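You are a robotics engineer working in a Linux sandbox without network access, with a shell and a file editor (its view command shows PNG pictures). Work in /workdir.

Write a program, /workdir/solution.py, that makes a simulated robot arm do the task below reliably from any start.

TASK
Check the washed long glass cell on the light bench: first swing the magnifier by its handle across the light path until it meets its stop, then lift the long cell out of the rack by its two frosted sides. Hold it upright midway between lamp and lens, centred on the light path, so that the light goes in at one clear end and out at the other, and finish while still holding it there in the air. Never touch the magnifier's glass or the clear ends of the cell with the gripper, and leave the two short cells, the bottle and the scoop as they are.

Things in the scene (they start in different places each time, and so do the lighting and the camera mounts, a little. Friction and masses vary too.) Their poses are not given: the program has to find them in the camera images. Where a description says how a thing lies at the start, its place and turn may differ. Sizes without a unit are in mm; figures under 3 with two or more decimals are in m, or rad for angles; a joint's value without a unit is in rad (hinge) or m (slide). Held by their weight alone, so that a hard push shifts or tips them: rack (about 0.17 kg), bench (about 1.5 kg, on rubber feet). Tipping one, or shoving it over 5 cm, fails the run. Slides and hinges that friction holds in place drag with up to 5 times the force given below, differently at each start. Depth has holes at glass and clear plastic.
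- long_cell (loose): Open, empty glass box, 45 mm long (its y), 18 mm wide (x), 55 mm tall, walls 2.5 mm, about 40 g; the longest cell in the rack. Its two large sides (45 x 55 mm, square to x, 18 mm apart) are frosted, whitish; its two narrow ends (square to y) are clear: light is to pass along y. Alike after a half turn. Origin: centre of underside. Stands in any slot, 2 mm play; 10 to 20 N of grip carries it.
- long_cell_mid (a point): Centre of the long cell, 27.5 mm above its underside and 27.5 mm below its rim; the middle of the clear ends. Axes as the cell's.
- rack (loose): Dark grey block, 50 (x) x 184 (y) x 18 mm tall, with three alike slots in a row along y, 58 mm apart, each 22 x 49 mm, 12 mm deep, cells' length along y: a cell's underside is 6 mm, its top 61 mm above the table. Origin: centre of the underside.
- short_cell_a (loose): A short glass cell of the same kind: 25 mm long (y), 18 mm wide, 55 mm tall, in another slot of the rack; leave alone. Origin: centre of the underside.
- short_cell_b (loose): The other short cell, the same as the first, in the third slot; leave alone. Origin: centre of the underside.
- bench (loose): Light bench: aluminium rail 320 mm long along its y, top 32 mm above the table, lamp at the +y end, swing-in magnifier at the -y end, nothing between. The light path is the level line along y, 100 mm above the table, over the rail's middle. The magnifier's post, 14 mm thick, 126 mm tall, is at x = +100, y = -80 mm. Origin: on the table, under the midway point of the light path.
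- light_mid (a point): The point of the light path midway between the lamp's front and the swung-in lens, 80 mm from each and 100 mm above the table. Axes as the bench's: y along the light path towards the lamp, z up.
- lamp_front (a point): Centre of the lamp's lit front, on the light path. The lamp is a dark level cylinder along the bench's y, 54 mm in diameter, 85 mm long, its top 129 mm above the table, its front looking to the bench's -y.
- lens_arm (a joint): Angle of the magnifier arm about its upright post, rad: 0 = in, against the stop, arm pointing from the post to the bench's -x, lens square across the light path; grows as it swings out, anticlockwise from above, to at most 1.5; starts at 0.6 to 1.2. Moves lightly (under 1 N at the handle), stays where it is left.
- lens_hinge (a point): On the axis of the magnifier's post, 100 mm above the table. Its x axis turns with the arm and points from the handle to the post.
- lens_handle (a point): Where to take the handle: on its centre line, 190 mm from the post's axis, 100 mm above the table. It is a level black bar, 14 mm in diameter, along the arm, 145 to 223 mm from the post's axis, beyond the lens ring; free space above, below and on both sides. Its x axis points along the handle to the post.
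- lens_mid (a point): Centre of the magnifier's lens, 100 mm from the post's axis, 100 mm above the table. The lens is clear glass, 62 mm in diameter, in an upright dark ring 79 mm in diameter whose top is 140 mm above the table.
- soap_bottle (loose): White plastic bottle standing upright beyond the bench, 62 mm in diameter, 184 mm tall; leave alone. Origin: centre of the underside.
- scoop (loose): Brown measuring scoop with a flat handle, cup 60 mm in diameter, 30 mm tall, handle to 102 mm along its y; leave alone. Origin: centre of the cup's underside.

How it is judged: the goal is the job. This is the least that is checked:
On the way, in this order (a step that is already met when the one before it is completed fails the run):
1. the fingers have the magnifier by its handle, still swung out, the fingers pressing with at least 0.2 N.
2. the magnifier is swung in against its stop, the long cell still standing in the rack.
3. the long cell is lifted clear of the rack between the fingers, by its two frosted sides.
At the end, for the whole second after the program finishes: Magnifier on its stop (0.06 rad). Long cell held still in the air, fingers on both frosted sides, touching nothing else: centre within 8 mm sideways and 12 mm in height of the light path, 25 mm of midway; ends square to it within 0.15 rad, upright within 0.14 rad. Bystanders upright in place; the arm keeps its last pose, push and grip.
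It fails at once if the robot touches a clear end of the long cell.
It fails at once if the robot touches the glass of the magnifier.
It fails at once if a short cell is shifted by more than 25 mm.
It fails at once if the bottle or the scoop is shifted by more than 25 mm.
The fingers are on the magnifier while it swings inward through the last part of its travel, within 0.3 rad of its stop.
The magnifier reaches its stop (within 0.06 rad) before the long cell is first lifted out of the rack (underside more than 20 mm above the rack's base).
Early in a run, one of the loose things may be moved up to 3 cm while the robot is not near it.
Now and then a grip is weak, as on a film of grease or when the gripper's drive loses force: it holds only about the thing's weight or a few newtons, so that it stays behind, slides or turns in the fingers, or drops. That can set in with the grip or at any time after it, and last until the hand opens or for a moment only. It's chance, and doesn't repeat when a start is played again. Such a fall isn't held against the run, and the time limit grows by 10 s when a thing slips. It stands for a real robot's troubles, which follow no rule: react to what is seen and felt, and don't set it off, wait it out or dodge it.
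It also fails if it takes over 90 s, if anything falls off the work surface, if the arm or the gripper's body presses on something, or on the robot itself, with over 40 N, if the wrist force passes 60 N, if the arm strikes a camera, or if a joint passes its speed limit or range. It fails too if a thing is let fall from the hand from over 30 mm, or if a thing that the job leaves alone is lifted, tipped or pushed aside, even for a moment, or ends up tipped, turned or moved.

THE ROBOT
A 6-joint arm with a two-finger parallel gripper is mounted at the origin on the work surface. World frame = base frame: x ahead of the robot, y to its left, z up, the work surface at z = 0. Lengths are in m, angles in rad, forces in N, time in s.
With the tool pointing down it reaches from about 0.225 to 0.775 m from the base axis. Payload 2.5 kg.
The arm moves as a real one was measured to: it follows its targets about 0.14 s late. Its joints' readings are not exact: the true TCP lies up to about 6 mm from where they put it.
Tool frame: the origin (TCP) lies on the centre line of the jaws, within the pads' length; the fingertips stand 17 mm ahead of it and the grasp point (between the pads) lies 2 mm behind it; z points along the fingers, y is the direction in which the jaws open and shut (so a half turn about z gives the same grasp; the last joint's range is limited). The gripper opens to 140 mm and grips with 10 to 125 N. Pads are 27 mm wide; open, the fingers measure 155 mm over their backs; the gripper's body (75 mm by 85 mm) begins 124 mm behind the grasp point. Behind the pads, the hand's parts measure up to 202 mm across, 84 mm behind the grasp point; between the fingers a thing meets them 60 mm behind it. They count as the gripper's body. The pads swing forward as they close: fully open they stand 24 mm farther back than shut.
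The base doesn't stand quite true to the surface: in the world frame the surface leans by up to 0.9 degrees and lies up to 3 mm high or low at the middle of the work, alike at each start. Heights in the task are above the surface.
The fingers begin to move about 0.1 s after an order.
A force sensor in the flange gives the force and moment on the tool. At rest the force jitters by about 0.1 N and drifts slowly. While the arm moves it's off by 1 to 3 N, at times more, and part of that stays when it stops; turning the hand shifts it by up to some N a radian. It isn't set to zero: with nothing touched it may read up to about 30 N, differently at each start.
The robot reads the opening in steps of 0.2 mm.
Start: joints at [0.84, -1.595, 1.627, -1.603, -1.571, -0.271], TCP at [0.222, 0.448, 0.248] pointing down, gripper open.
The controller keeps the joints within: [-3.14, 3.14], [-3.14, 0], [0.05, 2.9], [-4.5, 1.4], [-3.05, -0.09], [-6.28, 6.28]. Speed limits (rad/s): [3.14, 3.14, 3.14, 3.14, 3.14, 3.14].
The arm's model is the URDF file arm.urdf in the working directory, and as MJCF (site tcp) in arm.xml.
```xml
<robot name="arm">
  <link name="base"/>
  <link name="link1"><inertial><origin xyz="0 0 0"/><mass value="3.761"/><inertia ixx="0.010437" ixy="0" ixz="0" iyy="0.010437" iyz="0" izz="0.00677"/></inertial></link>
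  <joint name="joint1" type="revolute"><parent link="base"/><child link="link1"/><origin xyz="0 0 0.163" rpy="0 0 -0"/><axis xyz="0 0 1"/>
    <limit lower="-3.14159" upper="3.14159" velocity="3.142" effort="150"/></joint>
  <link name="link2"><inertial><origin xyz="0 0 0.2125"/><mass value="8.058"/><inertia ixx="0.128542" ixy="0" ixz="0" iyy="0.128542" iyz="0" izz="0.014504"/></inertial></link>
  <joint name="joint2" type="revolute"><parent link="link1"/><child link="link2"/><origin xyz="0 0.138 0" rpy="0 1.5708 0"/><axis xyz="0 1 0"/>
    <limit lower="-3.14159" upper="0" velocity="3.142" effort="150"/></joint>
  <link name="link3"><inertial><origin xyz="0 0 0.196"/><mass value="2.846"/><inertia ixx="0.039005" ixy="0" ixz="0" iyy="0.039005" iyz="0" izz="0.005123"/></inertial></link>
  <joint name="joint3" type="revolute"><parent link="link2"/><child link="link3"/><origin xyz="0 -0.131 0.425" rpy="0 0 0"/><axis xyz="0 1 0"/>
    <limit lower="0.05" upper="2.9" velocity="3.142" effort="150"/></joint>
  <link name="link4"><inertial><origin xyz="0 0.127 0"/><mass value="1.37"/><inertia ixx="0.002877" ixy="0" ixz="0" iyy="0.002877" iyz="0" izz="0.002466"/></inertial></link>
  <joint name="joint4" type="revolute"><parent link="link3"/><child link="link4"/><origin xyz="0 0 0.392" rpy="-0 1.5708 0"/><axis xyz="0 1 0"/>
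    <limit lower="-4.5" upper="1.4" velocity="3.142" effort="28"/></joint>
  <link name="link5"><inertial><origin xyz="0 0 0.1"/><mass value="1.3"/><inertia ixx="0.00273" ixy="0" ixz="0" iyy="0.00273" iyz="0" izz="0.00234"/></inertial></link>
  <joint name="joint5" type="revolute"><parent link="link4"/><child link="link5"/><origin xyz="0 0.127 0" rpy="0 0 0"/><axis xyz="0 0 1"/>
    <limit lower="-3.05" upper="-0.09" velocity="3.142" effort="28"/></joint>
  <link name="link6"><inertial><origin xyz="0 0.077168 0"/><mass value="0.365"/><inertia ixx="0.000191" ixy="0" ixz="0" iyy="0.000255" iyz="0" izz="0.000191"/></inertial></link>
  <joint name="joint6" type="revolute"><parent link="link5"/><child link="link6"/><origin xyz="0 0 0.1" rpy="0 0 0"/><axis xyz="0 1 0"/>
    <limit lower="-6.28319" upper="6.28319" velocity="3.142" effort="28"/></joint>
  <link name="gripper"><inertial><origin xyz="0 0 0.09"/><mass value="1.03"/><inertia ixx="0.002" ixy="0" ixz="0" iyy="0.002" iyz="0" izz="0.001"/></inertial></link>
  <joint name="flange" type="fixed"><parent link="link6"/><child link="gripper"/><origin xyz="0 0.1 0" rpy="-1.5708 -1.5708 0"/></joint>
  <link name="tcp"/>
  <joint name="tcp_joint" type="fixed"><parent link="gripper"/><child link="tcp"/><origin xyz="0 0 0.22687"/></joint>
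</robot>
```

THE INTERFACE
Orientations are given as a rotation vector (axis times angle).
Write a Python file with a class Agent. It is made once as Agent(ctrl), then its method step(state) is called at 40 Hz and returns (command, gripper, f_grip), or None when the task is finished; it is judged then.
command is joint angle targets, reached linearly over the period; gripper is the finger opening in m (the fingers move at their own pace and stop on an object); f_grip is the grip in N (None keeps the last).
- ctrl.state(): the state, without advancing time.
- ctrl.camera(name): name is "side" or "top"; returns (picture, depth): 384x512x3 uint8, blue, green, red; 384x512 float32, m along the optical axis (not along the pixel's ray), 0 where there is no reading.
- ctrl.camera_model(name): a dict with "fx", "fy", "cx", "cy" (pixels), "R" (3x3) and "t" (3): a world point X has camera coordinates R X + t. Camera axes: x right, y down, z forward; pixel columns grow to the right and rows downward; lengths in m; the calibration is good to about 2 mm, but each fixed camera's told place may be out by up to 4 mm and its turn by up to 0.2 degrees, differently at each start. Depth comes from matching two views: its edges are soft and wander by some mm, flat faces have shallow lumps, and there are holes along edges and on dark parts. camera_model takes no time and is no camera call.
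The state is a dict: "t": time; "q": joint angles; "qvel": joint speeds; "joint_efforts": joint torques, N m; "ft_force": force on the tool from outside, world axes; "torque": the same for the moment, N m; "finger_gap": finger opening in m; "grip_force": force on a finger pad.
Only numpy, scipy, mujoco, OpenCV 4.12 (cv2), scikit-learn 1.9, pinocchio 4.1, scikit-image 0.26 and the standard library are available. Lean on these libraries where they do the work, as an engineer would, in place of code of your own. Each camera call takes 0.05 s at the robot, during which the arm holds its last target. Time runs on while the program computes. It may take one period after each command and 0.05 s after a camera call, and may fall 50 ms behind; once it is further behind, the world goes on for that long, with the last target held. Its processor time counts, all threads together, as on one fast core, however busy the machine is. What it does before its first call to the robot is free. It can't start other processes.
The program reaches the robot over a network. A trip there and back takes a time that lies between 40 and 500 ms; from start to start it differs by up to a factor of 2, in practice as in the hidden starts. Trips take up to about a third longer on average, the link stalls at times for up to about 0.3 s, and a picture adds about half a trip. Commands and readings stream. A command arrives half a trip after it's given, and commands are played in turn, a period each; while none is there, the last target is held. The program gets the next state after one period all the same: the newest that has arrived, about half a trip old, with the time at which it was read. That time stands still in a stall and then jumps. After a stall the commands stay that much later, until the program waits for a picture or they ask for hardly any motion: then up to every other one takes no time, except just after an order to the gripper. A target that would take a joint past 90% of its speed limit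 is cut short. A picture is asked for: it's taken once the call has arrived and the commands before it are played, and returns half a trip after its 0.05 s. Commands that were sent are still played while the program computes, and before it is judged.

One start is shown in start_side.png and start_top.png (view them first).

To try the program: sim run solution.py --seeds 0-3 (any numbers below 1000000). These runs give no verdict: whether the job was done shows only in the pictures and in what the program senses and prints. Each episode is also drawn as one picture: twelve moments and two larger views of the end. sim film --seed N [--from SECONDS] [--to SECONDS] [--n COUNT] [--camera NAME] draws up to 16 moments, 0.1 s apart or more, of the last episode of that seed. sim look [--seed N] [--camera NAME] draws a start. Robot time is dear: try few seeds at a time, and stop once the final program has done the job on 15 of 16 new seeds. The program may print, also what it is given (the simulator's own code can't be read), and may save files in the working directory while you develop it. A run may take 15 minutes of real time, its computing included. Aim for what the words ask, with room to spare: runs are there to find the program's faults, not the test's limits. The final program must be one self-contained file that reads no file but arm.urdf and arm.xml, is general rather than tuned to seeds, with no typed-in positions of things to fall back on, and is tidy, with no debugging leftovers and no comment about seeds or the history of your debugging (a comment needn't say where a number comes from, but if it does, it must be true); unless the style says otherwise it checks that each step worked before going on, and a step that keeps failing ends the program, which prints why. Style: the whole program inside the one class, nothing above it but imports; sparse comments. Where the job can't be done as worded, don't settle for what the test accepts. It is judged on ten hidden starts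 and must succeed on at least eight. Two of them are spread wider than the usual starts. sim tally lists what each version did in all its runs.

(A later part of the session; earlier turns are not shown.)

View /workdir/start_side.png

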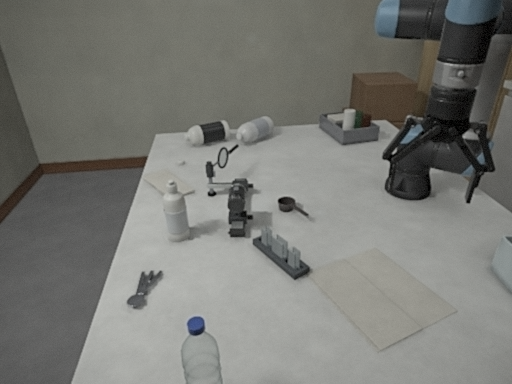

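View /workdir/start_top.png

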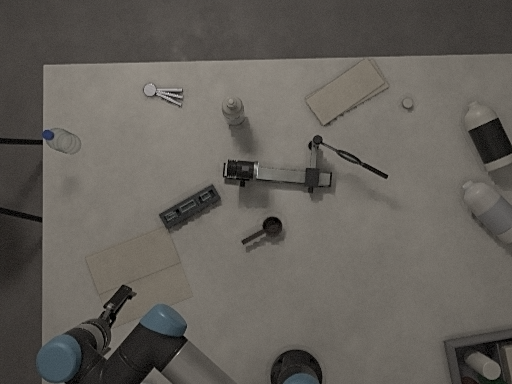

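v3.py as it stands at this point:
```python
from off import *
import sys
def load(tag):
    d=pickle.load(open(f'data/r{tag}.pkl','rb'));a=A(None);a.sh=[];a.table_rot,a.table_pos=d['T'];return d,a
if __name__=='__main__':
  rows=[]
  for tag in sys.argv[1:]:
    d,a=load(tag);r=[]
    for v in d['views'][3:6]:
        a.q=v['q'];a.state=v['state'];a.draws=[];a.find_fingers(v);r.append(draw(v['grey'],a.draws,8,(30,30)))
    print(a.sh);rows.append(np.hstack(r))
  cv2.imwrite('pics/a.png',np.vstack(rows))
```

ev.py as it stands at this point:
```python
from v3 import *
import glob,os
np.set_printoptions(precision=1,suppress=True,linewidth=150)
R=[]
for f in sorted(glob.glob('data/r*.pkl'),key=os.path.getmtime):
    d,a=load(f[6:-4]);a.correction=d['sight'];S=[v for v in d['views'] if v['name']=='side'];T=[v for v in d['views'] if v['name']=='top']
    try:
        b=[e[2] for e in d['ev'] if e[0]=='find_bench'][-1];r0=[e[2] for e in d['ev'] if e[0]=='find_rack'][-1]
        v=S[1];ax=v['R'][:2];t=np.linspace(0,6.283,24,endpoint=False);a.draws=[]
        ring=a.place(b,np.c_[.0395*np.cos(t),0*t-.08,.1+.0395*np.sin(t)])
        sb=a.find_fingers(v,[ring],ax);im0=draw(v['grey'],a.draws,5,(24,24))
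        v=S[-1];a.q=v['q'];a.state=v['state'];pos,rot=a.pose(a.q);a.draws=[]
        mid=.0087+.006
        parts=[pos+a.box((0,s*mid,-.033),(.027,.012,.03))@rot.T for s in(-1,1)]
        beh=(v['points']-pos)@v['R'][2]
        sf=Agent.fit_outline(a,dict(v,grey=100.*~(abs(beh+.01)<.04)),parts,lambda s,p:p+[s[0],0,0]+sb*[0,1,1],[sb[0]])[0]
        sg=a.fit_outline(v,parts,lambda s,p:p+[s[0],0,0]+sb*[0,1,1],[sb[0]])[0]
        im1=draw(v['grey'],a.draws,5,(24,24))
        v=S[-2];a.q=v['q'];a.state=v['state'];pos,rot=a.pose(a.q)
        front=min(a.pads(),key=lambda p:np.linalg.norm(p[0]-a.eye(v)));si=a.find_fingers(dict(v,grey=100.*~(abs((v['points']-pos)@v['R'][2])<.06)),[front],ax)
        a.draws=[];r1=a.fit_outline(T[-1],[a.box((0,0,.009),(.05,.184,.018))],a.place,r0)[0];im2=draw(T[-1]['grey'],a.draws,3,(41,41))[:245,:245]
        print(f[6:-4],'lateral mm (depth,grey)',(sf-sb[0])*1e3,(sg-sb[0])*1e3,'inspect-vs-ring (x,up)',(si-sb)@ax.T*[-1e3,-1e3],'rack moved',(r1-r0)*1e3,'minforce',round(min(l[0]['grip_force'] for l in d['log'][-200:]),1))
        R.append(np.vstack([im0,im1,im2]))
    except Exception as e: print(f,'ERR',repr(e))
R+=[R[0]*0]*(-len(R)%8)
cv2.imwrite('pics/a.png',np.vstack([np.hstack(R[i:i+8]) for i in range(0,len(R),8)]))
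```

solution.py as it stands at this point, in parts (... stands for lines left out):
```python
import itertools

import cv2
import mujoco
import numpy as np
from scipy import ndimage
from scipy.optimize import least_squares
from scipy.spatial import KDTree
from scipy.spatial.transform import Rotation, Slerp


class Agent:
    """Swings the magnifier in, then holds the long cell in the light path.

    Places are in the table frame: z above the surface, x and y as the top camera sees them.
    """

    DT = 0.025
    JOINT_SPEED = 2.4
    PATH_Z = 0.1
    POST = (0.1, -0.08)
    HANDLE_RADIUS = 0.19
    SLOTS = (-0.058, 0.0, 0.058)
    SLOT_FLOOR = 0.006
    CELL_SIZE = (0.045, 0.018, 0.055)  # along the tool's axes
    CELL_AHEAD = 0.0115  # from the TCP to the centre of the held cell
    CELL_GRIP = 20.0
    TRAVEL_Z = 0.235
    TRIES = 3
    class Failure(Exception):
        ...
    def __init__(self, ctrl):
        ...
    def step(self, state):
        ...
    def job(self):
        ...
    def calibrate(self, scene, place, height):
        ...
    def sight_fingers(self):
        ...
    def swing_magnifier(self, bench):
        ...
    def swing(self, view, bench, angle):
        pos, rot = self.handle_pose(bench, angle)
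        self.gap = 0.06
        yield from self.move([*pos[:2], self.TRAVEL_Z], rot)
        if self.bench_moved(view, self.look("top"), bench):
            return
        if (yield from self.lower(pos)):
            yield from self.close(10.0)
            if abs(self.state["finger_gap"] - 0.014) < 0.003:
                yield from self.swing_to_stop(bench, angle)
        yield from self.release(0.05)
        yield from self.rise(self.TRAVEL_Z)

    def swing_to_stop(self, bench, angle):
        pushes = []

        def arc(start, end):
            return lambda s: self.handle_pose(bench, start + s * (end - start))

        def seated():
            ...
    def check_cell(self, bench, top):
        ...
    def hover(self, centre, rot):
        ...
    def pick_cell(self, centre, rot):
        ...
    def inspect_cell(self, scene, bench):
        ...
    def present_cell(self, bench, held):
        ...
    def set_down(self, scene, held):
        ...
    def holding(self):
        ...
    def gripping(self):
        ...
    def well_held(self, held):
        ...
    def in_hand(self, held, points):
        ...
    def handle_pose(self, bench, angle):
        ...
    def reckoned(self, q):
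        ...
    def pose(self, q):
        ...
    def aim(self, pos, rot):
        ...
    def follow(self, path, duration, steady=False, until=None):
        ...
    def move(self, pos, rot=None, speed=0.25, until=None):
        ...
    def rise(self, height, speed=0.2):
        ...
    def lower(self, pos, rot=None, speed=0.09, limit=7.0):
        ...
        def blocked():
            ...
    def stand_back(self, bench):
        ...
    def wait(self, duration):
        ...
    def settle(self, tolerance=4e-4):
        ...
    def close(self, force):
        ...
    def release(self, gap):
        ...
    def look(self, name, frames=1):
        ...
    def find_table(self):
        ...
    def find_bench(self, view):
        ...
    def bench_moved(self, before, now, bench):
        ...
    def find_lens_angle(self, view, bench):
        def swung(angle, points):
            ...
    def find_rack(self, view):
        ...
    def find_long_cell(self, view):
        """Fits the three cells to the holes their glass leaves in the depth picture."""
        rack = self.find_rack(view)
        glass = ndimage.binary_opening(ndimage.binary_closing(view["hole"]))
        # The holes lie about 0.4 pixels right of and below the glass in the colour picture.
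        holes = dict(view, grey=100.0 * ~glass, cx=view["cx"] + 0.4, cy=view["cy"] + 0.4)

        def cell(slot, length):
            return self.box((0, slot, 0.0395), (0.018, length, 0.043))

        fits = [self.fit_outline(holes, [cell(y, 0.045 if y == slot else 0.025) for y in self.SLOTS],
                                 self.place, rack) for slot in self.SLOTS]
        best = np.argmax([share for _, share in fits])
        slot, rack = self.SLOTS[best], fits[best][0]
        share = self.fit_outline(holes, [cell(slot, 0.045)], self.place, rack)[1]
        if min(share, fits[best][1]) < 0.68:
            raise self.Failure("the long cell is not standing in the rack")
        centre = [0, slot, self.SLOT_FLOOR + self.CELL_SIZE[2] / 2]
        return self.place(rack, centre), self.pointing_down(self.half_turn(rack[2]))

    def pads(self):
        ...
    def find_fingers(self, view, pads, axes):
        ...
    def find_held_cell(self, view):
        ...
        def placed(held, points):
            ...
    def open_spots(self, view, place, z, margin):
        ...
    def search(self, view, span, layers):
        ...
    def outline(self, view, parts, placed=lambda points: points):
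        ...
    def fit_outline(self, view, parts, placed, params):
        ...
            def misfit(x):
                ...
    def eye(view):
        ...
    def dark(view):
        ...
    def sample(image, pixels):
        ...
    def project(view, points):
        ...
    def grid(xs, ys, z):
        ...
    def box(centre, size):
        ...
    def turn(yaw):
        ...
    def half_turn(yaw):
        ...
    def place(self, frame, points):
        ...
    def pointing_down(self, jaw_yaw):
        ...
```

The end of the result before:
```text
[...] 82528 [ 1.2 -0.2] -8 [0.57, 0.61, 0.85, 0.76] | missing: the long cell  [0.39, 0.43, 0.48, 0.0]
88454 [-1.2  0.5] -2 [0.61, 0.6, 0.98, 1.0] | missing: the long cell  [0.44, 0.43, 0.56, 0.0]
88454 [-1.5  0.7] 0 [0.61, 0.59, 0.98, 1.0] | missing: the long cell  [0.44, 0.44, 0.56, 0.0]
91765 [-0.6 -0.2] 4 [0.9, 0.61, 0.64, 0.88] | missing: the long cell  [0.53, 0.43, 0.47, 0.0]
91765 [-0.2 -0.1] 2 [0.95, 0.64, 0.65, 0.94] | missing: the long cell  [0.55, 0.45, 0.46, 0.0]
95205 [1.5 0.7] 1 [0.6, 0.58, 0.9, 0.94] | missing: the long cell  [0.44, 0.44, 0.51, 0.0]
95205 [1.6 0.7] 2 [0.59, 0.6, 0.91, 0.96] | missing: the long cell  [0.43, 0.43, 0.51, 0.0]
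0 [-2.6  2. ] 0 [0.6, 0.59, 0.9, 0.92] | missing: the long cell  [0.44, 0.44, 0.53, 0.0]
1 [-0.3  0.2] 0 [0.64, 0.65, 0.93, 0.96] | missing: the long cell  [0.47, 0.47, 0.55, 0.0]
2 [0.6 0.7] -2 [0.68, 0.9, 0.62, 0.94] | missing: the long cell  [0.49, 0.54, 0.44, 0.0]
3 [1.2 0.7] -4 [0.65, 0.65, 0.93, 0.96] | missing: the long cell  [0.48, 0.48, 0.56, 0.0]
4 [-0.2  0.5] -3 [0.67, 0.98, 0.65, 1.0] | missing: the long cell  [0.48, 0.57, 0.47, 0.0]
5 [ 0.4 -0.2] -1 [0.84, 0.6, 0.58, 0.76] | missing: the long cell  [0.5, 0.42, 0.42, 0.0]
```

```bash
cd /workdir; python - <<'E'
s=open('solution.py').read()
a=s.index("        slot, rack = self.SLOTS[best]");b=s.index('            raise self.Failure("the long cell is not standing')
s=s[:a]+'''        rack, share = fits[best]
        if share < 0.66:
'''+s[b:]
s=s.replace("centre = [0, slot, self.SLOT_FLOOR","centre = [0, self.SLOTS[best], self.SLOT_FLOOR")
open('solution.py','w').write(s)
e=open('ev.py').read()
a=e.index("        a.draws=[];r1=");b=e.index("        print(f[6:-4],'lat")
e=e[:a]+'''        from scipy import ndimage
        c=[e[2] for e in d['ev'] if e[0]=='find_long_cell'][-1][0];sl=((c-[*r0[:2],0])@a.turn(r0[2]))[1]
        sh=[a.box((0,y,.0395),(.018,.025,.043)) for y in a.SLOTS if abs(y-sl)>.025]
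        def ft(v): return a.fit_outline(dict(v,grey=100.*~ndimage.binary_opening(ndimage.binary_closing(v['hole']))),sh,a.place,r0)[0]
        q0=ft(T[-2]);a.draws=[];q1=ft(T[-1]);im2=draw(T[-1]['grey'],a.draws,3,(41,41))[:245,:245]
        mv=max(np.linalg.norm(a.place(q1,p.mean(0))-a.place(q0,p.mean(0))) for p in sh)
'''+e[b:].replace("'rack moved',(r1-r0)*1e3","'short cells moved mm',round(mv*1e3,1)")
open('ev.py','w').write(e)
E
rm -f data/r*.pkl; cat solution.py wrap.py > dev.py
sim run dev.py --seeds 200-207 > o1.txt;sim run dev.py --seeds 208-215 >> o1.txt; grep -v -e printed -e 'lower True' -e drawn -e 'find_fingers \[' -e find_rack -e 'moved False' -e find_bench -e swing_to -e inspect_ -e 'pick_cell True' -e present_cell\ True o1.txt | sed 's/(forces smo.*limit)//'; python ev.py
```

View /workdir/pics/a.png

```text
seed 200: ran (52.14 s, 2.33 s of it while the program computed)
  peaks : {'wrist_N': 5.62, 'joint_speed': 0.51}
    tag 79368
    15.1 find_lens_angle 0.7727809396608115
    30.8 find_lens_angle 0.004312600748016359
    30.8 find_long_cell [0.4433 0.4808 0.0335]
    44.1 find_held_cell [-0.0003  0.     -0.01  ]
    end 49.8417 0.017384 21.32209986448288
seed 201: ran (50.67 s, 2.32 s of it while the program computed)
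  peaks : {'wrist_N': 5.25, 'joint_speed': 0.54}
    tag 72842
    14.9 find_lens_angle 0.7207881028374107
    30.3 find_lens_angle 0.0044562839538047246
    30.3 find_long_cell [0.4484 0.3541 0.0335]
    42.7 find_held_cell [ 0.0003  0.     -0.0047]
    end 48.5833 0.017384 21.322267949581146
seed 202: ran (54.92 s, 2.28 s of it while the program computed)
  peaks : {'wrist_N': 5.75, 'joint_speed': 0.51}
    tag 66357
    15.5 find_lens_angle 1.024376080901129
    32.7 find_lens_angle 3.847117171410148e-05
    32.7 find_long_cell [0.5941 0.4055 0.0335]
    46.6 find_held_cell [-0.0008  0.      0.0087]
    end 52.7083 0.017384 22.32678383588791
seed 203: ran (50.98 s, 2.29 s of it while the program computed)
  peaks : {'wrist_N': 5.08, 'joint_speed': 0.7}
    tag 95237
    14.0 find_lens_angle 1.0418155011261685
    30.8 find_lens_angle 0.002287729476051149
    30.8 find_long_cell [0.4735 0.3452 0.0335]
    43.0 find_held_cell [-0.0008  0.      0.0049]
    end 48.75 0.017384 22.431534826755524
seed 204: ran (53.1 s, 2.38 s of it while the program computed)
  peaks : {'wrist_N': 5.91, 'joint_speed': 0.61}
    tag 66050
    15.3 find_lens_angle 0.9531456750507311
    31.6 find_lens_angle 0.003789791859263388
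    31.6 find_long_cell [0.587  0.2928 0.0335]
    44.8 find_held_cell [-0.0018  0.     -0.0073]
    end 50.825 0.017384 21.409268975257874
seed 205: ran (52.6 s, 2.41 s of it while the program computed)
  peaks : {'wrist_N': 5.38, 'joint_speed': 0.5}
    tag 105911
    15.4 find_lens_angle 0.8966431718321044
    31.5 find_lens_angle 0.0025412962600076423
    31.5 find_long_cell [0.5036 0.4361 0.0335]
    44.5 find_held_cell [-0.0013  0.     -0.0018]
    end 50.3167 0.017172 28.200113475322723
seed 206: ran (49.02 s, 2.33 s of it while the program computed)
  peaks : {'wrist_N': 5.25, 'joint_speed': 0.63}
    tag 104192
    13.7 find_lens_angle 0.9787549911378852
    29.5 find_lens_angle 0.009125714177870609
    29.5 find_long_cell [0.5239 0.1893 0.0335]
    41.5 find_held_cell [-0.0009  0.      0.0027]
    end 47.0833 0.017384 21.506114602088928
seed 207: ran (50.09 s, 2.29 s of it while the program computed)
  peaks : {'wrist_N': 4.92, 'joint_speed': 0.55}
    tag 67506
    15.0 find_lens_angle 0.6494057644816499
    29.7 find_lens_angle 0.004443129403321724
    29.7 find_long_cell [0.5298 0.4344 0.0335]
    42.2 find_held_cell [-0.0002  0.     -0.0009]
    end 48.0833 0.017384 21.529029607772827
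8 run
seed 208: ran (53.91 s, 2.36 s of it while the program computed)
  peaks : {'wrist_N': 5.46, 'joint_speed': 0.58}
    tag 45478
    15.5 find_lens_angle 1.17186798580103
    32.4 find_lens_angle 0.004628231780428591
    32.4 find_long_cell [0.5675 0.3407 0.0335]
    45.6 find_held_cell [-0.0006  0.     -0.0046]
    end 51.7 0.017384 21.689488291740417
seed 209: ran (52.3 s, 2.41 s of it while the program computed)
  peaks : {'wrist_N': 6.23, 'joint_speed': 0.6}
    tag 108900
    15.8 find_lens_angle 0.9236787563141186
    31.5 find_lens_angle 0.009196997443850795
    31.5 find_long_cell [0.4429 0.3393 0.0335]
    44.2 find_held_cell [0.0009 0.     0.0085]
    end 49.9917 0.017384 21.87063306570053
seed 210: ran (47.6 s, 2.4 s of it while the program computed)
  peaks : {'wrist_N': 4.39, 'joint_speed': 0.69}
    tag 75601
    13.6 find_lens_angle 0.7094034097216341
    28.2 find_lens_angle 0.005626841133716136
    28.2 find_long_cell [0.4172 0.2916 0.0335]
    39.8 find_held_cell [ 0.0011  0.     -0.0308]
    end 45.6167 0.017384 22.34920620918274
seed 211: ran (52.04 s, 2.36 s of it while the program computed)
  peaks : {'wrist_N': 5.37, 'joint_speed': 0.46}
    tag 69882
    15.3 find_lens_angle 0.7476200964140323
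    30.8 find_lens_angle 0.004979970576013751
    30.8 find_long_cell [0.5191 0.483  0.0335]
    44.0 find_held_cell [0.0002 0.     0.0043]
    end 49.875 0.017384 22.738642394542694
seed 212: ran (55.05 s, 2.3 s of it while the program computed)
  peaks : {'wrist_N': 4.83, 'joint_speed': 0.69}
    tag 100606
    16.7 find_lens_angle 0.7982780353807932
    32.3 find_lens_angle 0.00932092365353286
    32.3 find_long_cell [0.4127 0.3471 0.0335]
    46.3 find_held_cell [ 0.0011  0.     -0.0033]
    end 52.7 0.017384 21.26374661922455
seed 213: ran (52.33 s, 2.3 s of it while the program computed)
  peaks : {'wrist_N': 5.77, 'joint_speed': 0.56}
    tag 50933
    14.6 find_lens_angle 1.1570680372433977
    31.6 find_lens_angle 0.004012187963854919
    31.6 find_long_cell [0.5214 0.4858 0.0335]
    44.4 find_held_cell [-0.0009  0.     -0.0079]
    end 50.175 0.017384 21.692151725292206
seed 214: ran (52.72 s, 2.35 s of it while the program computed)
  peaks : {'wrist_N': 5.75, 'joint_speed': 0.6}
    tag 90041
    15.8 find_lens_angle 1.1247209967222176
    31.8 find_lens_angle 0.020800713524639355
    31.8 find_long_cell [0.6062 0.2484 0.0335]
    44.3 find_held_cell [-0.0013  0.      0.003 ]
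    end 50.375 0.017384 21.977153420448303
seed 215: ran (53.94 s, 2.32 s of it while the program computed)
  peaks : {'wrist_N': 5.23, 'joint_speed': 0.53}
    tag 65321
    15.9 find_lens_angle 0.6248612872334635
    31.6 find_lens_angle 0.005087037764976997
    31.6 find_long_cell [0.43   0.3823 0.0335]
    45.2 find_held_cell [ 0.      0.     -0.0093]
    end 51.5833 0.017384 17.38248199224472
8 run
72842 lateral mm (depth,grey) [-2.3] [-1.5] inspect-vs-ring (x,up) [-2.9 -1.2] short cells moved mm 1.1 minforce 21.3
95237 lateral mm (depth,grey) [-3.2] [-1.] inspect-vs-ring (x,up) [-0.4 -1.1] short cells moved mm 0.2 minforce 22.4
79368 lateral mm (depth,grey) [-2.7] [-1.] inspect-vs-ring (x,up) [-2.3 -3.1] short cells moved mm 0.1 minforce 21.3
66357 lateral mm (depth,grey) [-1.8] [-0.2] inspect-vs-ring (x,up) [-1.1 -1.9] short cells moved mm 0.5 minforce 22.3
105911 lateral mm (depth,grey) [-2.6] [-1.4] inspect-vs-ring (x,up) [-1.2 -5.4] short cells moved mm 0.4 minforce 28.2
104192 lateral mm (depth,grey) [-4.4] [-3.] inspect-vs-ring (x,up) [-3.4 -2.8] short cells moved mm 0.6 minforce 21.5
67506 lateral mm (depth,grey) [-2.8] [-1.1] inspect-vs-ring (x,up) [-2.1 -1.8] short cells moved mm 0.0 minforce 21.5
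66050 lateral mm (depth,grey) [-3.] [-0.1] inspect-vs-ring (x,up) [-0.6 -2.5] short cells moved mm 0.4 minforce 21.4
75601 lateral mm (depth,grey) [-2.] [-0.7] inspect-vs-ring (x,up) [-4.  -0.8] short cells moved mm 0.7 minforce 22.3
69882 lateral mm (depth,grey) [-4.] [-2.8] inspect-vs-ring (x,up) [-4.2 -1.5] short cells moved mm 0.2 minforce 22.7
108900 lateral mm (depth,grey) [-2.2] [-1.1] inspect-vs-ring (x,up) [-2.7  0.2] short cells moved mm 0.1 minforce 21.9
45478 lateral mm (depth,grey) [-2.3] [-0.8] inspect-vs-ring (x,up) [-2.5 -4.9] short cells moved mm 0.8 minforce 21.7
100606 lateral mm (depth,grey) [-1.7] [-0.7] inspect-vs-ring (x,up) [-1.1 -4. ] short cells moved mm 0.1 minforce 21.2
90041 lateral mm (depth,grey) [-1.9] [-0.6] inspect-vs-ring (x,up) [-1. -4.] short cells moved mm 0.2 minforce 22.0
50933 lateral mm (depth,grey) [-3.] [-1.3] inspect-vs-ring (x,up) [-1.3 -2. ] short cells moved mm 0.0 minforce 21.7
65321 lateral mm (depth,grey) [-3.1] [-2.2] inspect-vs-ring (x,up) [-3.6 -1.9] short cells moved mm 0.3 minforce 17.4
```

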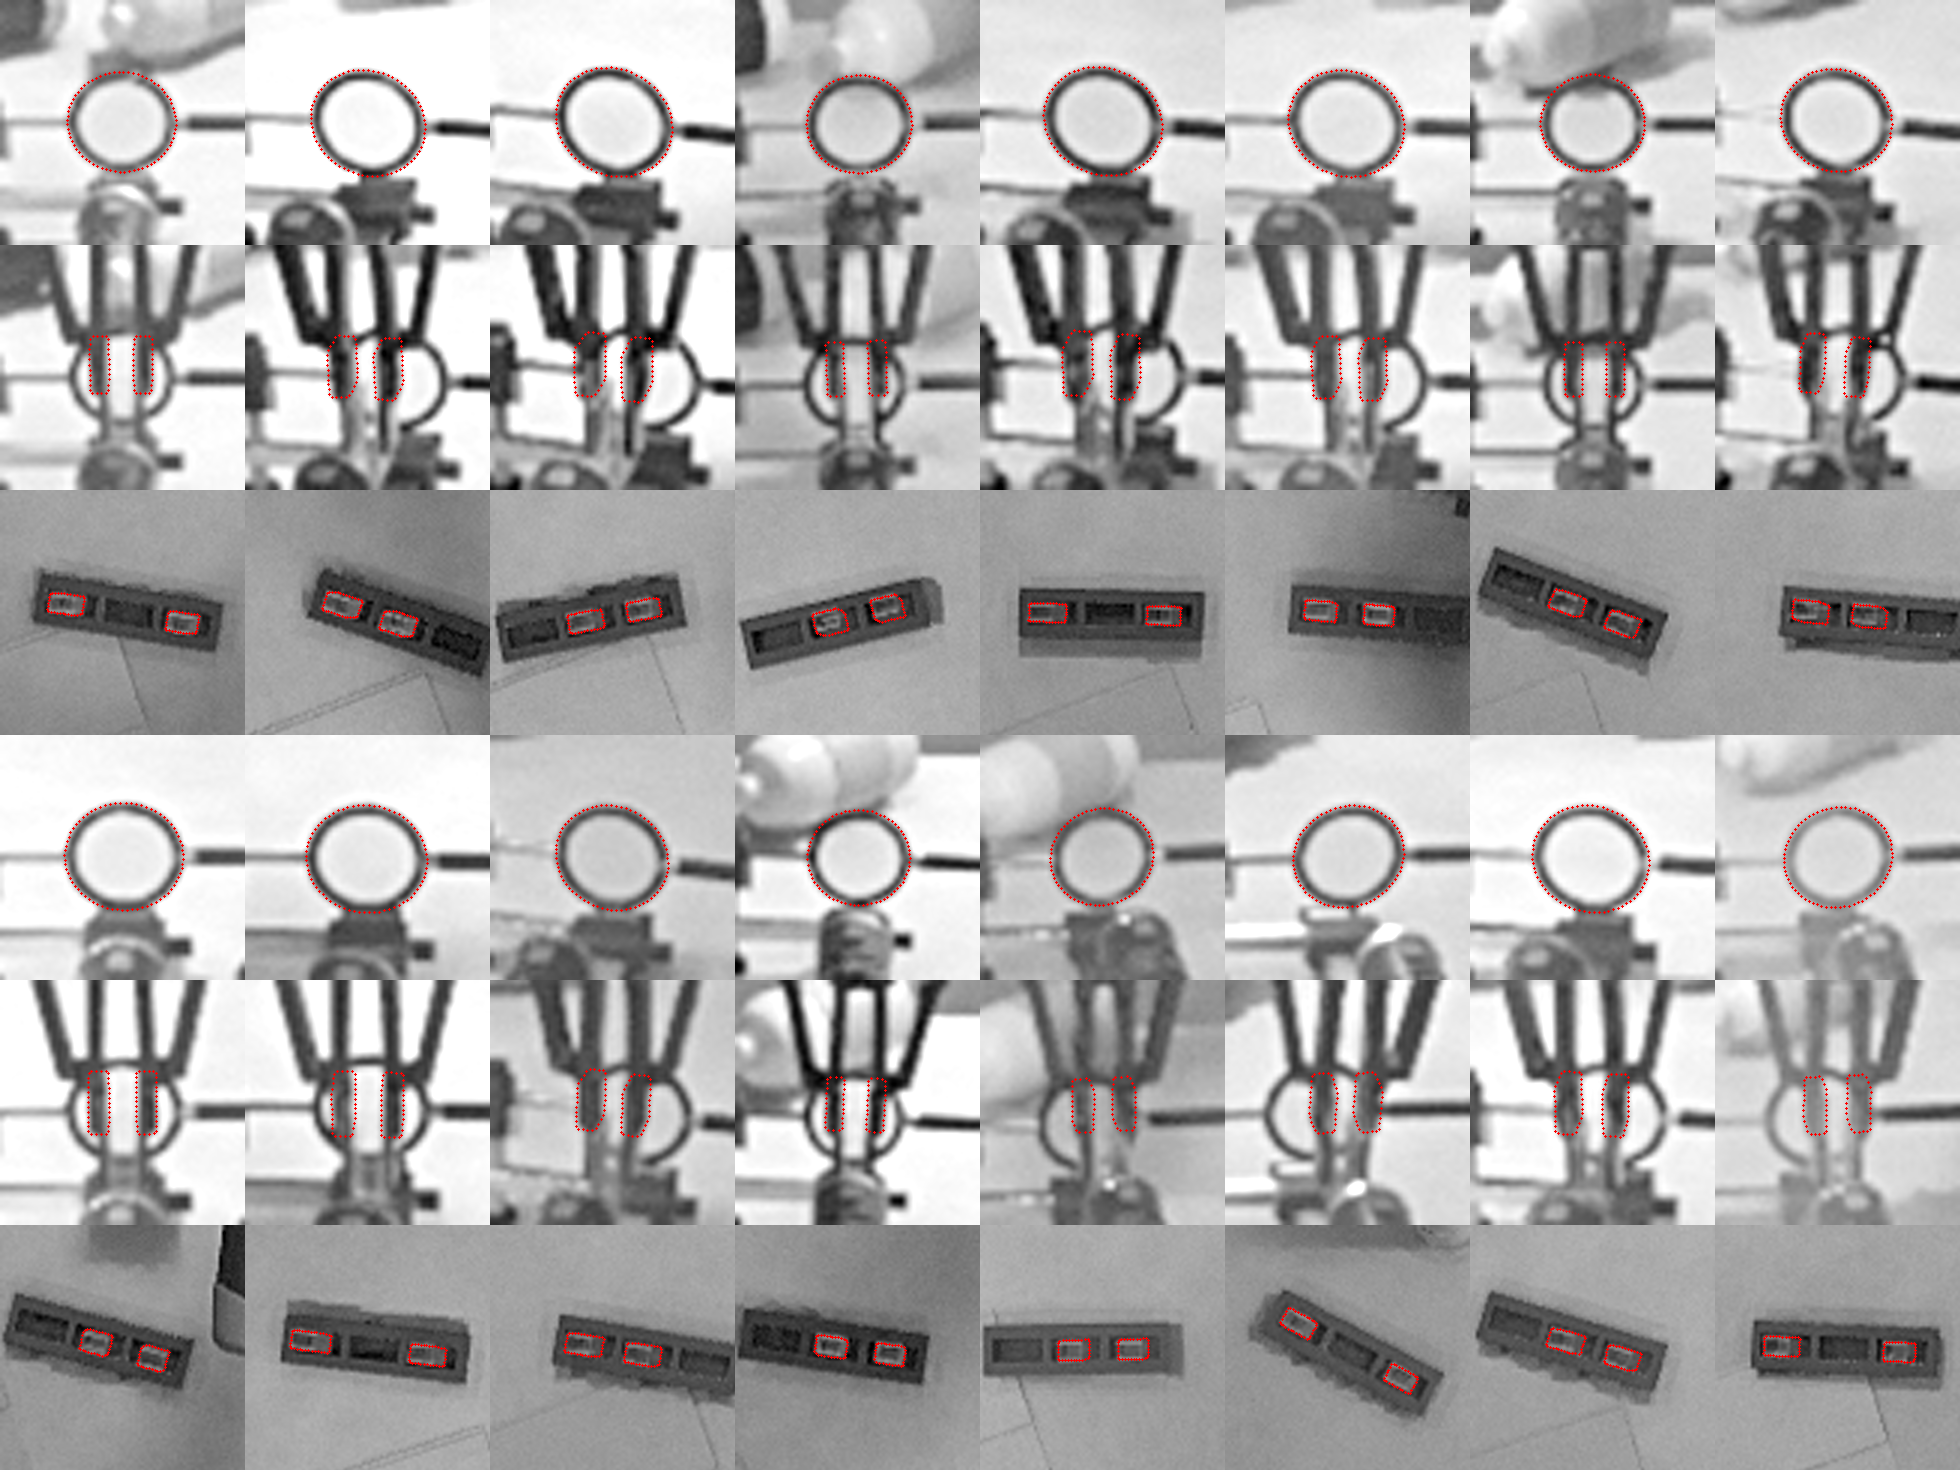

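```bash
cd /workdir; sim run solution.py --seeds 216; python - <<'E'
from v3 import *
import glob
for f in glob.glob('data/r*.pkl'):
    d,a=load(f[6:-4]);B=[e[2] for e in d['ev'] if e[0]=='find_bench'];sw=[e[1] for e in d['ev'] if e[0]=='swing_to_stop'][0];pk=[e[1] for e in d['ev'] if e[0]=='pick_cell'][0]
    F=lambda t0,t1:[l[0]['grip_force'] for l in d['log'] if t0<l[0]['t']<t1]
    print(f[6:-4],'bench mm %.1f'%(np.linalg.norm((B[-1]-B[-2])[:2])*1e3),'handle grip min %.1f'%min(F(*sw)),'cell grip %.1f-%.1f'%(min(F(pk[1]-1.5,99)),max(F(pk[1]-1.5,99))))
E
sed -n '/# Perception/,$p' solution.py; sim tally | tail -20
```

```text
seed 216: ran (53.63 s, 2.28 s of it while the program computed)
  peaks (forces smoothed over 0.04 s; joint_speed as a share of its limit): {'wrist_N': 4.87, 'joint_speed': 0.59}
seed 216 drawn, picture: /workdir/pics/film_67_216.png
1 run
108900 bench mm 2.6 handle grip min 12.2 cell grip 21.9-21.9
67506 bench mm 1.8 handle grip min 11.6 cell grip 21.5-21.5
90041 bench mm 3.2 handle grip min 12.6 cell grip 22.0-22.0
95237 bench mm 2.9 handle grip min 11.0 cell grip 22.4-22.4
66357 bench mm 3.4 handle grip min 12.1 cell grip 22.3-22.4
72842 bench mm 1.8 handle grip min 11.8 cell grip 21.3-21.4
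69882 bench mm 1.6 handle grip min 11.6 cell grip 22.7-22.7
66050 bench mm 2.7 handle grip min 12.0 cell grip 21.4-21.4
105911 bench mm 1.7 handle grip min 11.7 cell grip 1.7-28.2
100606 bench mm 1.1 handle grip min 13.0 cell grip 21.2-21.3
65321 bench mm 3.1 handle grip min 11.4 cell grip 17.4-22.3
104192 bench mm 2.5 handle grip min 10.4 cell grip 21.5-21.5
79368 bench mm 1.6 handle grip min 11.9 cell grip 21.3-21.4
50933 bench mm 3.5 handle grip min 10.4 cell grip 21.7-21.7
75601 bench mm 0.7 handle grip min 12.9 cell grip 22.3-22.4
45478 bench mm 1.4 handle grip min 13.0 cell grip 21.7-21.7
    # Perception

    def look(self, name, frames=1):
        pictures, depths = zip(*(self.ctrl.camera(name) for _ in range(frames)))
        view = dict(self.ctrl.camera_model(name))
        view["t"] = view["t"] + view["R"] @ self.table_pos
        view["R"] = view["R"] @ self.table_rot
        view["grey"] = np.mean(pictures, axis=(0, 3), dtype=np.float32)
        depth = np.ma.masked_equal(depths, 0).mean(axis=0).filled(np.nan)
        row, col = np.indices(depth.shape)
        rays = np.dstack([(col - view["cx"]) / view["fx"], (row - view["cy"]) / view["fy"],
                          np.ones(depth.shape)])
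        view["points"] = (rays * depth[..., None] - view["t"]) @ view["R"]
        view["height"] = view["points"][..., 2]
        view["hole"] = np.isnan(depth)
        return view

    def find_table(self):
        planes = []
        for name in ("side", "top"):
            points = self.look(name)["points"][::3, ::3].reshape(-1, 3)
            x, y, z = points.T
            points = points[(np.abs(z) < 0.025) & (x > 0.2) & (np.hypot(x, y) < 0.75)]
            if len(points) < 500:
                raise self.Failure("the table is not in view")
            terms = np.c_[points[:, :2], np.ones(len(points))]
            planes.append(least_squares(lambda c: terms @ c - points[:, 2], np.zeros(3),
                                        loss="cauchy", f_scale=0.003).x)
        slope_x, slope_y, level = np.mean(planes, axis=0)
        self.table_rot = Rotation.from_rotvec([slope_y, -slope_x, 0]).as_matrix()
        self.table_pos = np.array([0, 0, level])

    def find_bench(self, view):
        height = view["height"]
        rail = [(0, -0.04, 0.036, 0.22, 1), (0.04, 0, 0.02, 0.1, -0.3), (-0.04, 0, 0.02, 0.1, -0.3)]
        tall = [(0, 0.1225, 0.054, 0.085, 1), (*self.POST, 0.02, 0.02, 0.5), (0, 0.03, 0.054, 0.08, -0.5)]
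        score, bench = self.search(view, 2 * np.pi, [((height > 0.018) & (height < 0.07), 0.032, rail),
                                                     ((height > 0.09) & (height < 0.15), 0.12, tall)])
        if score < 1.3:
            raise self.Failure("the bench is not in view")
        lamp = self.box((0, 0.125, self.PATH_Z), (0.05, 0.072, 0))
        carriage = self.box((0, self.POST[1], 0.046), (0.054, 0.04, 0.008))
        cap = [(self.POST[0] + 0.0135 * np.cos(a), self.POST[1] + 0.0135 * np.sin(a), 0.126)
               for a in np.linspace(0, 2 * np.pi, 12, endpoint=False)]
        return self.fit_outline(view, [lamp, carriage, np.array(cap)], self.place, bench)[0]

    def bench_moved(self, before, now, bench):
        near = np.linalg.norm(before["points"][..., :2] - bench[:2], axis=-1) < 0.2
        raised = ndimage.binary_erosion(near & (before["height"] > 0.025) & (before["height"] < 0.15))
        return np.sum(raised & (now["height"] < 0.01)) > 15

    def find_lens_angle(self, view, bench):
        def swung(angle, points):
            post = self.place(bench, [*self.POST, 0])
            return self.place([*post[:2], bench[2] + angle[0]], points)

        bar = self.grid(np.linspace(-0.22, -0.15, 15), [-0.003, 0, 0.003], self.PATH_Z)
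        evidence = self.dark(view) & ~(view["height"] < 0.06)
        angles = np.arange(-0.1, 1.6, 0.01)
        scores = [self.sample(evidence, self.project(view, swung([a], bar))).mean() for a in angles]
        if max(scores) < 0.4:
            raise self.Failure("the magnifier's handle is not in view")
        handle = self.box((-0.186, 0, self.PATH_Z), (0.074, 0.014, 0))
        return self.fit_outline(view, [handle], swung, [angles[np.argmax(scores)]])[0][0]

    def find_rack(self, view):
        height, hole = view["height"], view["hole"]
        block = self.dark(view) & (height > 0.007) & (height < 0.032) | hole
        score, rack = self.search(view, np.pi, [
            (block, 0.018, [(0, 0, 0.05, 0.184, 2), (0, 0, 0.075, 0.21, -1.5)]),
            (hole, 0.04, [(0, 0, 0.018, 0.16, 1), (0, 0, 0.05, 0.184, -1)])])
        if score < 0.8:
            raise self.Failure("the rack is not in view")
        return rack

    def find_long_cell(self, view):
        """Fits the three cells to the holes their glass leaves in the depth picture."""
        rack = self.find_rack(view)
        glass = ndimage.binary_opening(ndimage.binary_closing(view["hole"]))
        # The holes lie about 0.4 pixels right of and below the glass in the colour picture.
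        holes = dict(view, grey=100.0 * ~glass, cx=view["cx"] + 0.4, cy=view["cy"] + 0.4)

        def cell(slot, length):
            return self.box((0, slot, 0.0395), (0.018, length, 0.043))

        fits = [self.fit_outline(holes, [cell(y, 0.045 if y == slot else 0.025) for y in self.SLOTS],
                                 self.place, rack) for slot in self.SLOTS]
        best = np.argmax([share for _, share in fits])
        rack, share = fits[best]
        if share < 0.66:
            raise self.Failure("the long cell is not standing in the rack")
        centre = [0, self.SLOTS[best], self.SLOT_FLOOR + self.CELL_SIZE[2] / 2]
        return self.place(rack, centre), self.pointing_down(self.half_turn(rack[2]))

    def pads(self):
        pos, rot = self.pose(self.q)
        middle = self.state["finger_gap"] / 2 + 0.00375
        return [pos + self.box((0, side * middle, 0.003), (0.027, 0.0075, 0.028)) @ rot.T
                for side in (-1, 1)]

    def find_fingers(self, view, pads, axes):
        """Shift of the pads along two axes from where the arm reckons them, or None."""
        points, normals = self.outline(view, pads)
        steps = np.arange(-20, 21) * 0.001
        shifts = self.grid(steps, steps, 0).reshape(-1, 1, 3)[..., :2]
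        pixels = self.project(view, points + shifts @ axes)
        contrast = self.sample(view["grey"], pixels + normals) - self.sample(view["grey"], pixels - normals)
        start = shifts[np.argmax(contrast.mean(axis=1)), 0]
        shift, share = self.fit_outline(view, pads, lambda s, p: p + s @ axes, start)
        return shift @ axes if share > 0.55 else None

    def find_held_cell(self, view):
        pos, rot = self.pose(self.q)
        front = min(self.pads(), key=lambda pad: np.linalg.norm(pad[0] - self.eye(view)))
        behind = (view["points"] - pos) @ view["R"][2]
        hand, beyond = np.abs(behind) < 0.06, behind > 0.08
        shift = self.find_fingers(dict(view, grey=100.0 * ~hand), [front], view["R"][:2])
        if shift is None:
            return None

        def placed(held, points):
            return pos + shift + self.in_hand(held, points) @ rot.T

        cell = self.box((0, 0, 0), self.CELL_SIZE)
        slides = self.grid(np.arange(-0.02, 0.021, 0.002), np.arange(-0.014, 0.045, 0.002), 0).reshape(-1, 3)
        best = -1, None
        for turn in np.arange(-16, 17) * 0.05:
            points, normals = self.outline(view, [placed([0, 0, turn], cell)])
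            pixels = self.project(view, points + (slides[:, :2] @ rot.T[[0, 2]])[:, None])
            score = np.mean(self.sample(view["hole"], pixels - normals)
                            * self.sample(beyond, pixels + normals), axis=1)
            if score.max() > best[0]:
                best = score.max(), slides[score.argmax()] + [0, 0, turn]
        held, share = self.fit_outline(dict(view, grey=100.0 * beyond), [cell], placed, best[1])
        # A cell cannot slide upwards: that reading is the arm's own error in height.
        held[1] = max(held[1], 0)
        return held if share > 0.45 else None

    def open_spots(self, view, place, z, margin):
        """Places at height z, best first: near `place`, with `margin` pixels of bare table behind."""
        clutter = ~(np.abs(view["height"]) < 0.012) | self.dark(view)
        room = ndimage.distance_transform_edt(~ndimage.binary_opening(clutter))
        spots = self.grid(np.arange(0.3, 0.62, 0.01), np.arange(-0.5, 0.5, 0.01), z).reshape(-1, 3)
        reach = np.hypot(spots[:, 0], spots[:, 1])
        spots = spots[(reach > 0.34) & (reach < 0.66)]
        tall = ndimage.binary_opening((view["height"] > max(z - 0.04, 0.07)) & (view["height"] < 0.19))
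        if tall.any():
            spots = spots[KDTree(view["points"][tall][:, :2]).query(spots[:, :2])[0] > 0.17]
        if not len(spots):
            raise self.Failure("there is no free room for the hand")
        lack = np.maximum(margin - self.sample(room, self.project(view, spots)), 0)
        return spots[np.argsort(np.linalg.norm(spots[:, :2] - place, axis=1) + 0.1 * lack)]

    def search(self, view, span, layers):
        """Best (x, y, yaw) for templates of weighted rectangles, each matched at its own height."""
        pitch = 0.004
        xs, ys = np.arange(0.15, 0.85, pitch), np.arange(-0.6, 0.65, pitch)
        maps = [self.sample(mask, self.project(view, self.grid(xs, ys, z))) for mask, z, _ in layers]
        window = self.grid(np.arange(-44, 45) * pitch, np.arange(-44, 45) * pitch, 0)
        best = -np.inf, None
        for yaw in np.arange(0, span, 0.07):
            x, y, _ = np.moveaxis(window @ self.turn(yaw), -1, 0)
            score = 0
            for evidence, (_, _, rectangles) in zip(maps, layers):
                kernel = np.zeros(x.shape, np.float32)
                for mid_x, mid_y, width, length, weight in rectangles:
                    inside = (np.abs(x - mid_x) < width / 2) & (np.abs(y - mid_y) < length / 2)
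                    kernel[inside] += weight / inside.sum()
                score = score + cv2.filter2D(evidence, -1, kernel, borderType=cv2.BORDER_CONSTANT)
            i, j = np.unravel_index(score.argmax(), score.shape)
            if score[i, j] > best[0]:
                best = score[i, j], np.array([xs[i], ys[j], yaw])
        return best

    def outline(self, view, parts, placed=lambda points: points):
        """Points along the silhouettes of convex parts, with their outward normals in the picture."""
        points, normals = [], []
        for part in parts:
            pixels = self.project(view, placed(part))
            hull = cv2.convexHull(pixels.astype(np.float32), returnPoints=False).ravel()
            for a, b in zip(hull, np.roll(hull, -1)):
                edge = pixels[b] - pixels[a]
                length = np.linalg.norm(edge)
                count = int(round(length))
                for s in (np.arange(count) + 0.5) / max(count, 1):
                    points.append(part[a] + s * (part[b] - part[a]))
                    normals.append([edge[1] / length, -edge[0] / length])
        return np.array(points), np.array(normals)

    def fit_outline(self, view, parts, placed, params):
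        """Fits dark parts to the picture's edges; also gives the share of the outline that fits."""
        params = np.array(params, float)
        for reach in (3.0, 2.0, 1.5):
            points, normals = self.outline(view, parts, lambda p: placed(params, p))
            pixels = self.project(view, placed(params, points))
            offsets = np.arange(-reach, reach + 0.01, 0.1)
            probes = pixels[:, None] + offsets[:, None] * normals[:, None]
            across = 0.75 * normals[:, None]
            contrast = (self.sample(view["grey"], probes + across)
                        - self.sample(view["grey"], probes - across))
            peak = contrast.max(axis=1)
            found = peak > max(0.35 * np.percentile(peak, 75), 4)
            if found.sum() < 12:
                return params, 0.0
            weights = np.maximum(contrast - 0.6 * peak[:, None], 1e-9)
            edges = pixels + (weights @ offsets / weights.sum(axis=1))[:, None] * normals

            def misfit(x):
                gaps = edges - self.project(view, placed(params + x[:-1], points))
                return (np.sum(gaps * normals, axis=1) - x[-1])[found]

            # The last unknown lets the outline swell, as blur makes it do.
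            fit = least_squares(misfit, np.zeros(len(params) + 1), loss="cauchy", f_scale=0.4, x_scale="jac")
            params = params + fit.x[:-1]
        return params, np.sum(np.abs(fit.fun) < 0.7) / len(points)

    # Geometry and pictures

    @staticmethod
    def eye(view):
        return -view["R"].T @ view["t"]

    @staticmethod
    def dark(view):
        return view["grey"] < 0.75 * np.median(view["grey"][np.abs(view["height"]) < 0.01])

    @staticmethod
    def sample(image, pixels):
        return ndimage.map_coordinates(image.astype(np.float32), [pixels[..., 1], pixels[..., 0]], order=1)

    @staticmethod
    def project(view, points):
        local = points @ view["R"].T + view["t"]
        return local[..., :2] / local[..., 2:] * [view["fx"], view["fy"]] + [view["cx"], view["cy"]]

    @staticmethod
    def grid(xs, ys, z):
        x, y = np.meshgrid(xs, ys, indexing="ij")
        return np.dstack([x, y, np.full(x.shape, z)])

    @staticmethod
    def box(centre, size):
        return np.array(list(itertools.product((-0.5, 0.5), repeat=3))) * size + centre

    @staticmethod
    def turn(yaw):
        return Rotation.from_rotvec([0, 0, yaw]).as_matrix()

    @staticmethod
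    def half_turn(yaw):
        return (yaw + np.pi / 2) % np.pi - np.pi / 2

    def place(self, frame, points):
        return np.asarray(points) @ self.turn(frame[2]).T + [frame[0], frame[1], 0]

    def pointing_down(self, jaw_yaw):
        return self.turn(jaw_yaw) @ np.array([[0, 1, 0], [1, 0, 0], [0, 0, -1.0]])
versions 1-3: 10 runs
version 4, dev.py: 8 runs, on seeds 1-8; peak wrist force 6 N, highest fall 0 mm, largest shift of a thing to be left alone 0 mm
version 5, dev.py: 8 runs, on seeds 7-14; peak wrist force 6 N, highest fall 0 mm, largest shift of a thing to be left alone 2 mm
version 6, dev2.py: 2 runs, on seeds 8,13; peak wrist force 3 N, highest fall 0 mm, largest shift of a thing to be left alone 0 mm
version 7, dev.py: 6 runs, on seeds 11-12,14-17; peak wrist force 6 N, highest fall 0 mm, largest shift of a thing to be left alone 0 mm
version 8, d1.py: 1 runs, on seeds 12; peak wrist force 32 N, highest fall 0 mm, largest shift of a thing to be left alone 0 mm
version 9, d3.py: 1 runs, on seeds 11; peak wrist force 5 N, highest fall 0 mm, largest shift of a thing to be left alone 0 mm
version 10, d2.py: 1 runs, on seeds 14; peak wrist force 5 N, highest fall 0 mm, largest shift of a thing to be left alone 0 mm
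version 11, d1.py: 1 runs, on seeds 12; peak wrist force 8 N, highest fall 0 mm, largest shift of a thing to be left alone 0 mm
version 12, dev.py: 4 runs, on seeds 11,14-15,18; peak wrist force 6 N, highest fall 0 mm, largest shift of a thing to be left alone 0 mm
version 13, dev.py: 8 runs, on seeds 100-107; peak wrist force 6 N, highest fall 0 mm, largest shift of a thing to be left alone 0 mm
version 14, dev.py: 16 runs, on seeds 200-215; peak wrist force 6 N, highest fall 0 mm, largest shift of a thing to be left alone 0 mm
version 15, solution.py as it stands: 1 runs, on seeds 216; peak wrist force 5 N, highest fall 0 mm, largest shift of a thing to be left alone 0 mm
```

```bash
cd /workdir; python - <<'E'
from v3 import *
for t in (105911,65321):
    d,a=load(t);a.correction=d['sight'];pk=[e[1] for e in d['ev'] if e[0]=='pick_cell'][0];p=None
    print(t,[ (e[0],e[1]) for e in d['ev'][-6:]])
    for st,q,g in d['log']:
        if st['t']>pk[1]-3:
            if p is None or abs(st['grip_force']-p)>1.5: print('  %.2f z %.3f gap %.4f F %.1f'%(st['t'],a.pose(st['q'])[0][2],st['finger_gap'],st['grip_force']));p=st['grip_force']
E
```

View /workdir/pics/film_67_216.png

```text
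105911 [('pick_cell', (36.5833, 41.5333)), ('find_fingers', 44.5083), ('find_held_cell', 44.5083), ('inspect_cell', (41.5333, 44.5083)), ('lower', (47.3917, 50.0167)), ('present_cell', (44.5083, 50.3167))]
  38.56 z 0.045 gap 0.0401 F 0.0
  39.08 z 0.045 gap 0.0174 F 21.4
  39.68 z 0.045 gap 0.0178 F 11.1
  39.71 z 0.045 gap 0.0178 F 4.4
  39.73 z 0.045 gap 0.0180 F 2.8
  40.08 z 0.051 gap 0.0172 F 28.1
65321 [('pick_cell', (36.9917, 42.0667)), ('find_fingers', 45.1833), ('find_held_cell', 45.1833), ('inspect_cell', (42.0667, 45.1833)), ('lower', (48.5833, 51.2833)), ('present_cell', (45.1833, 51.5833))]
  39.09 z 0.045 gap 0.0401 F 0.0
  39.62 z 0.045 gap 0.0174 F 22.3
  42.57 z 0.235 gap 0.0174 F 19.5
  42.62 z 0.235 gap 0.0174 F 17.7
```

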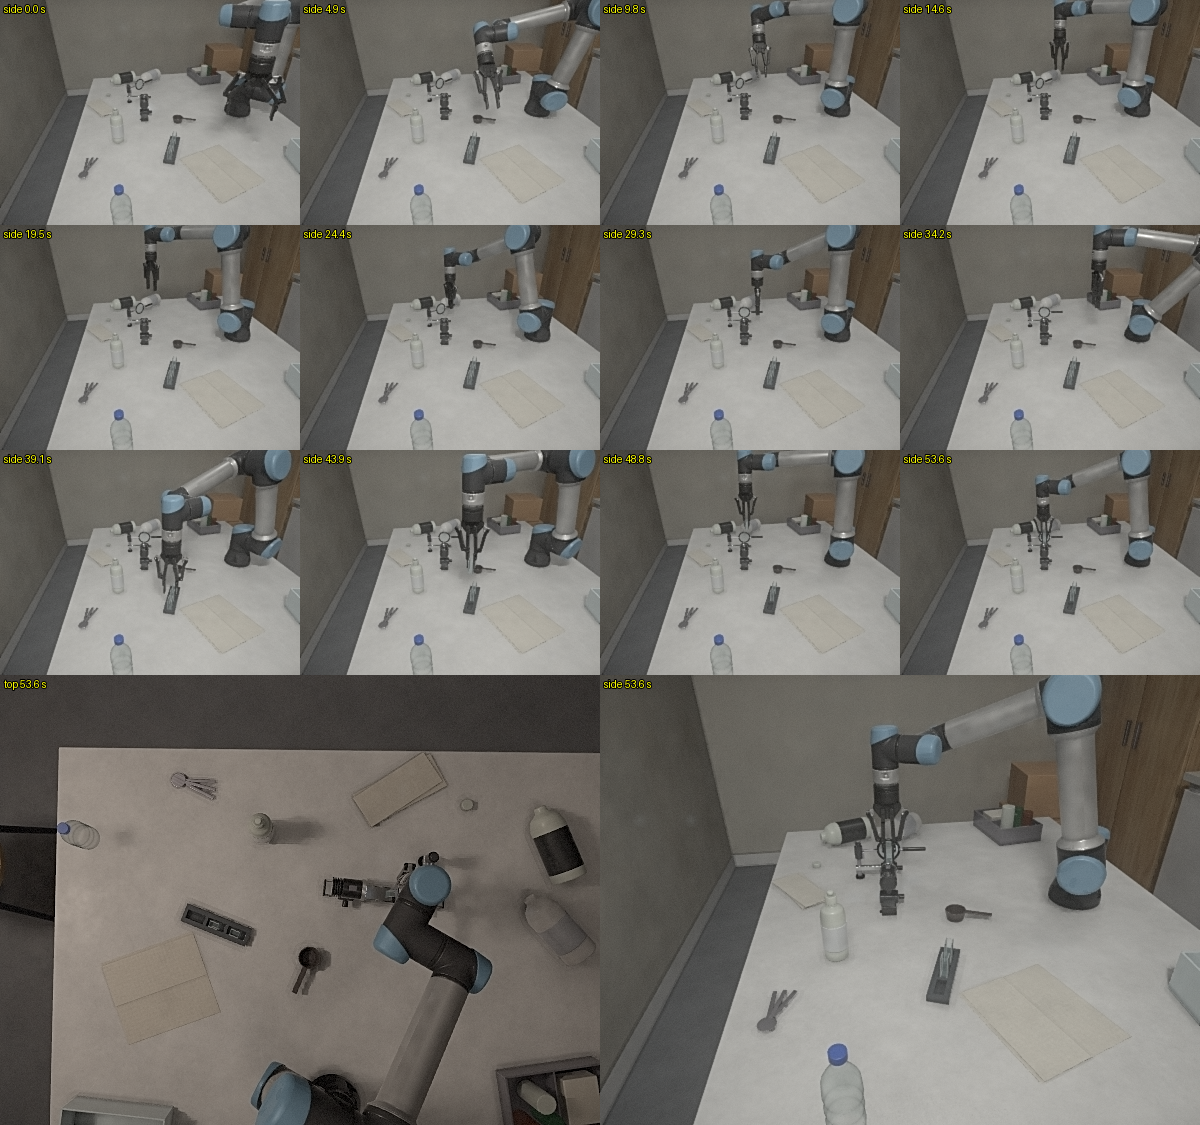

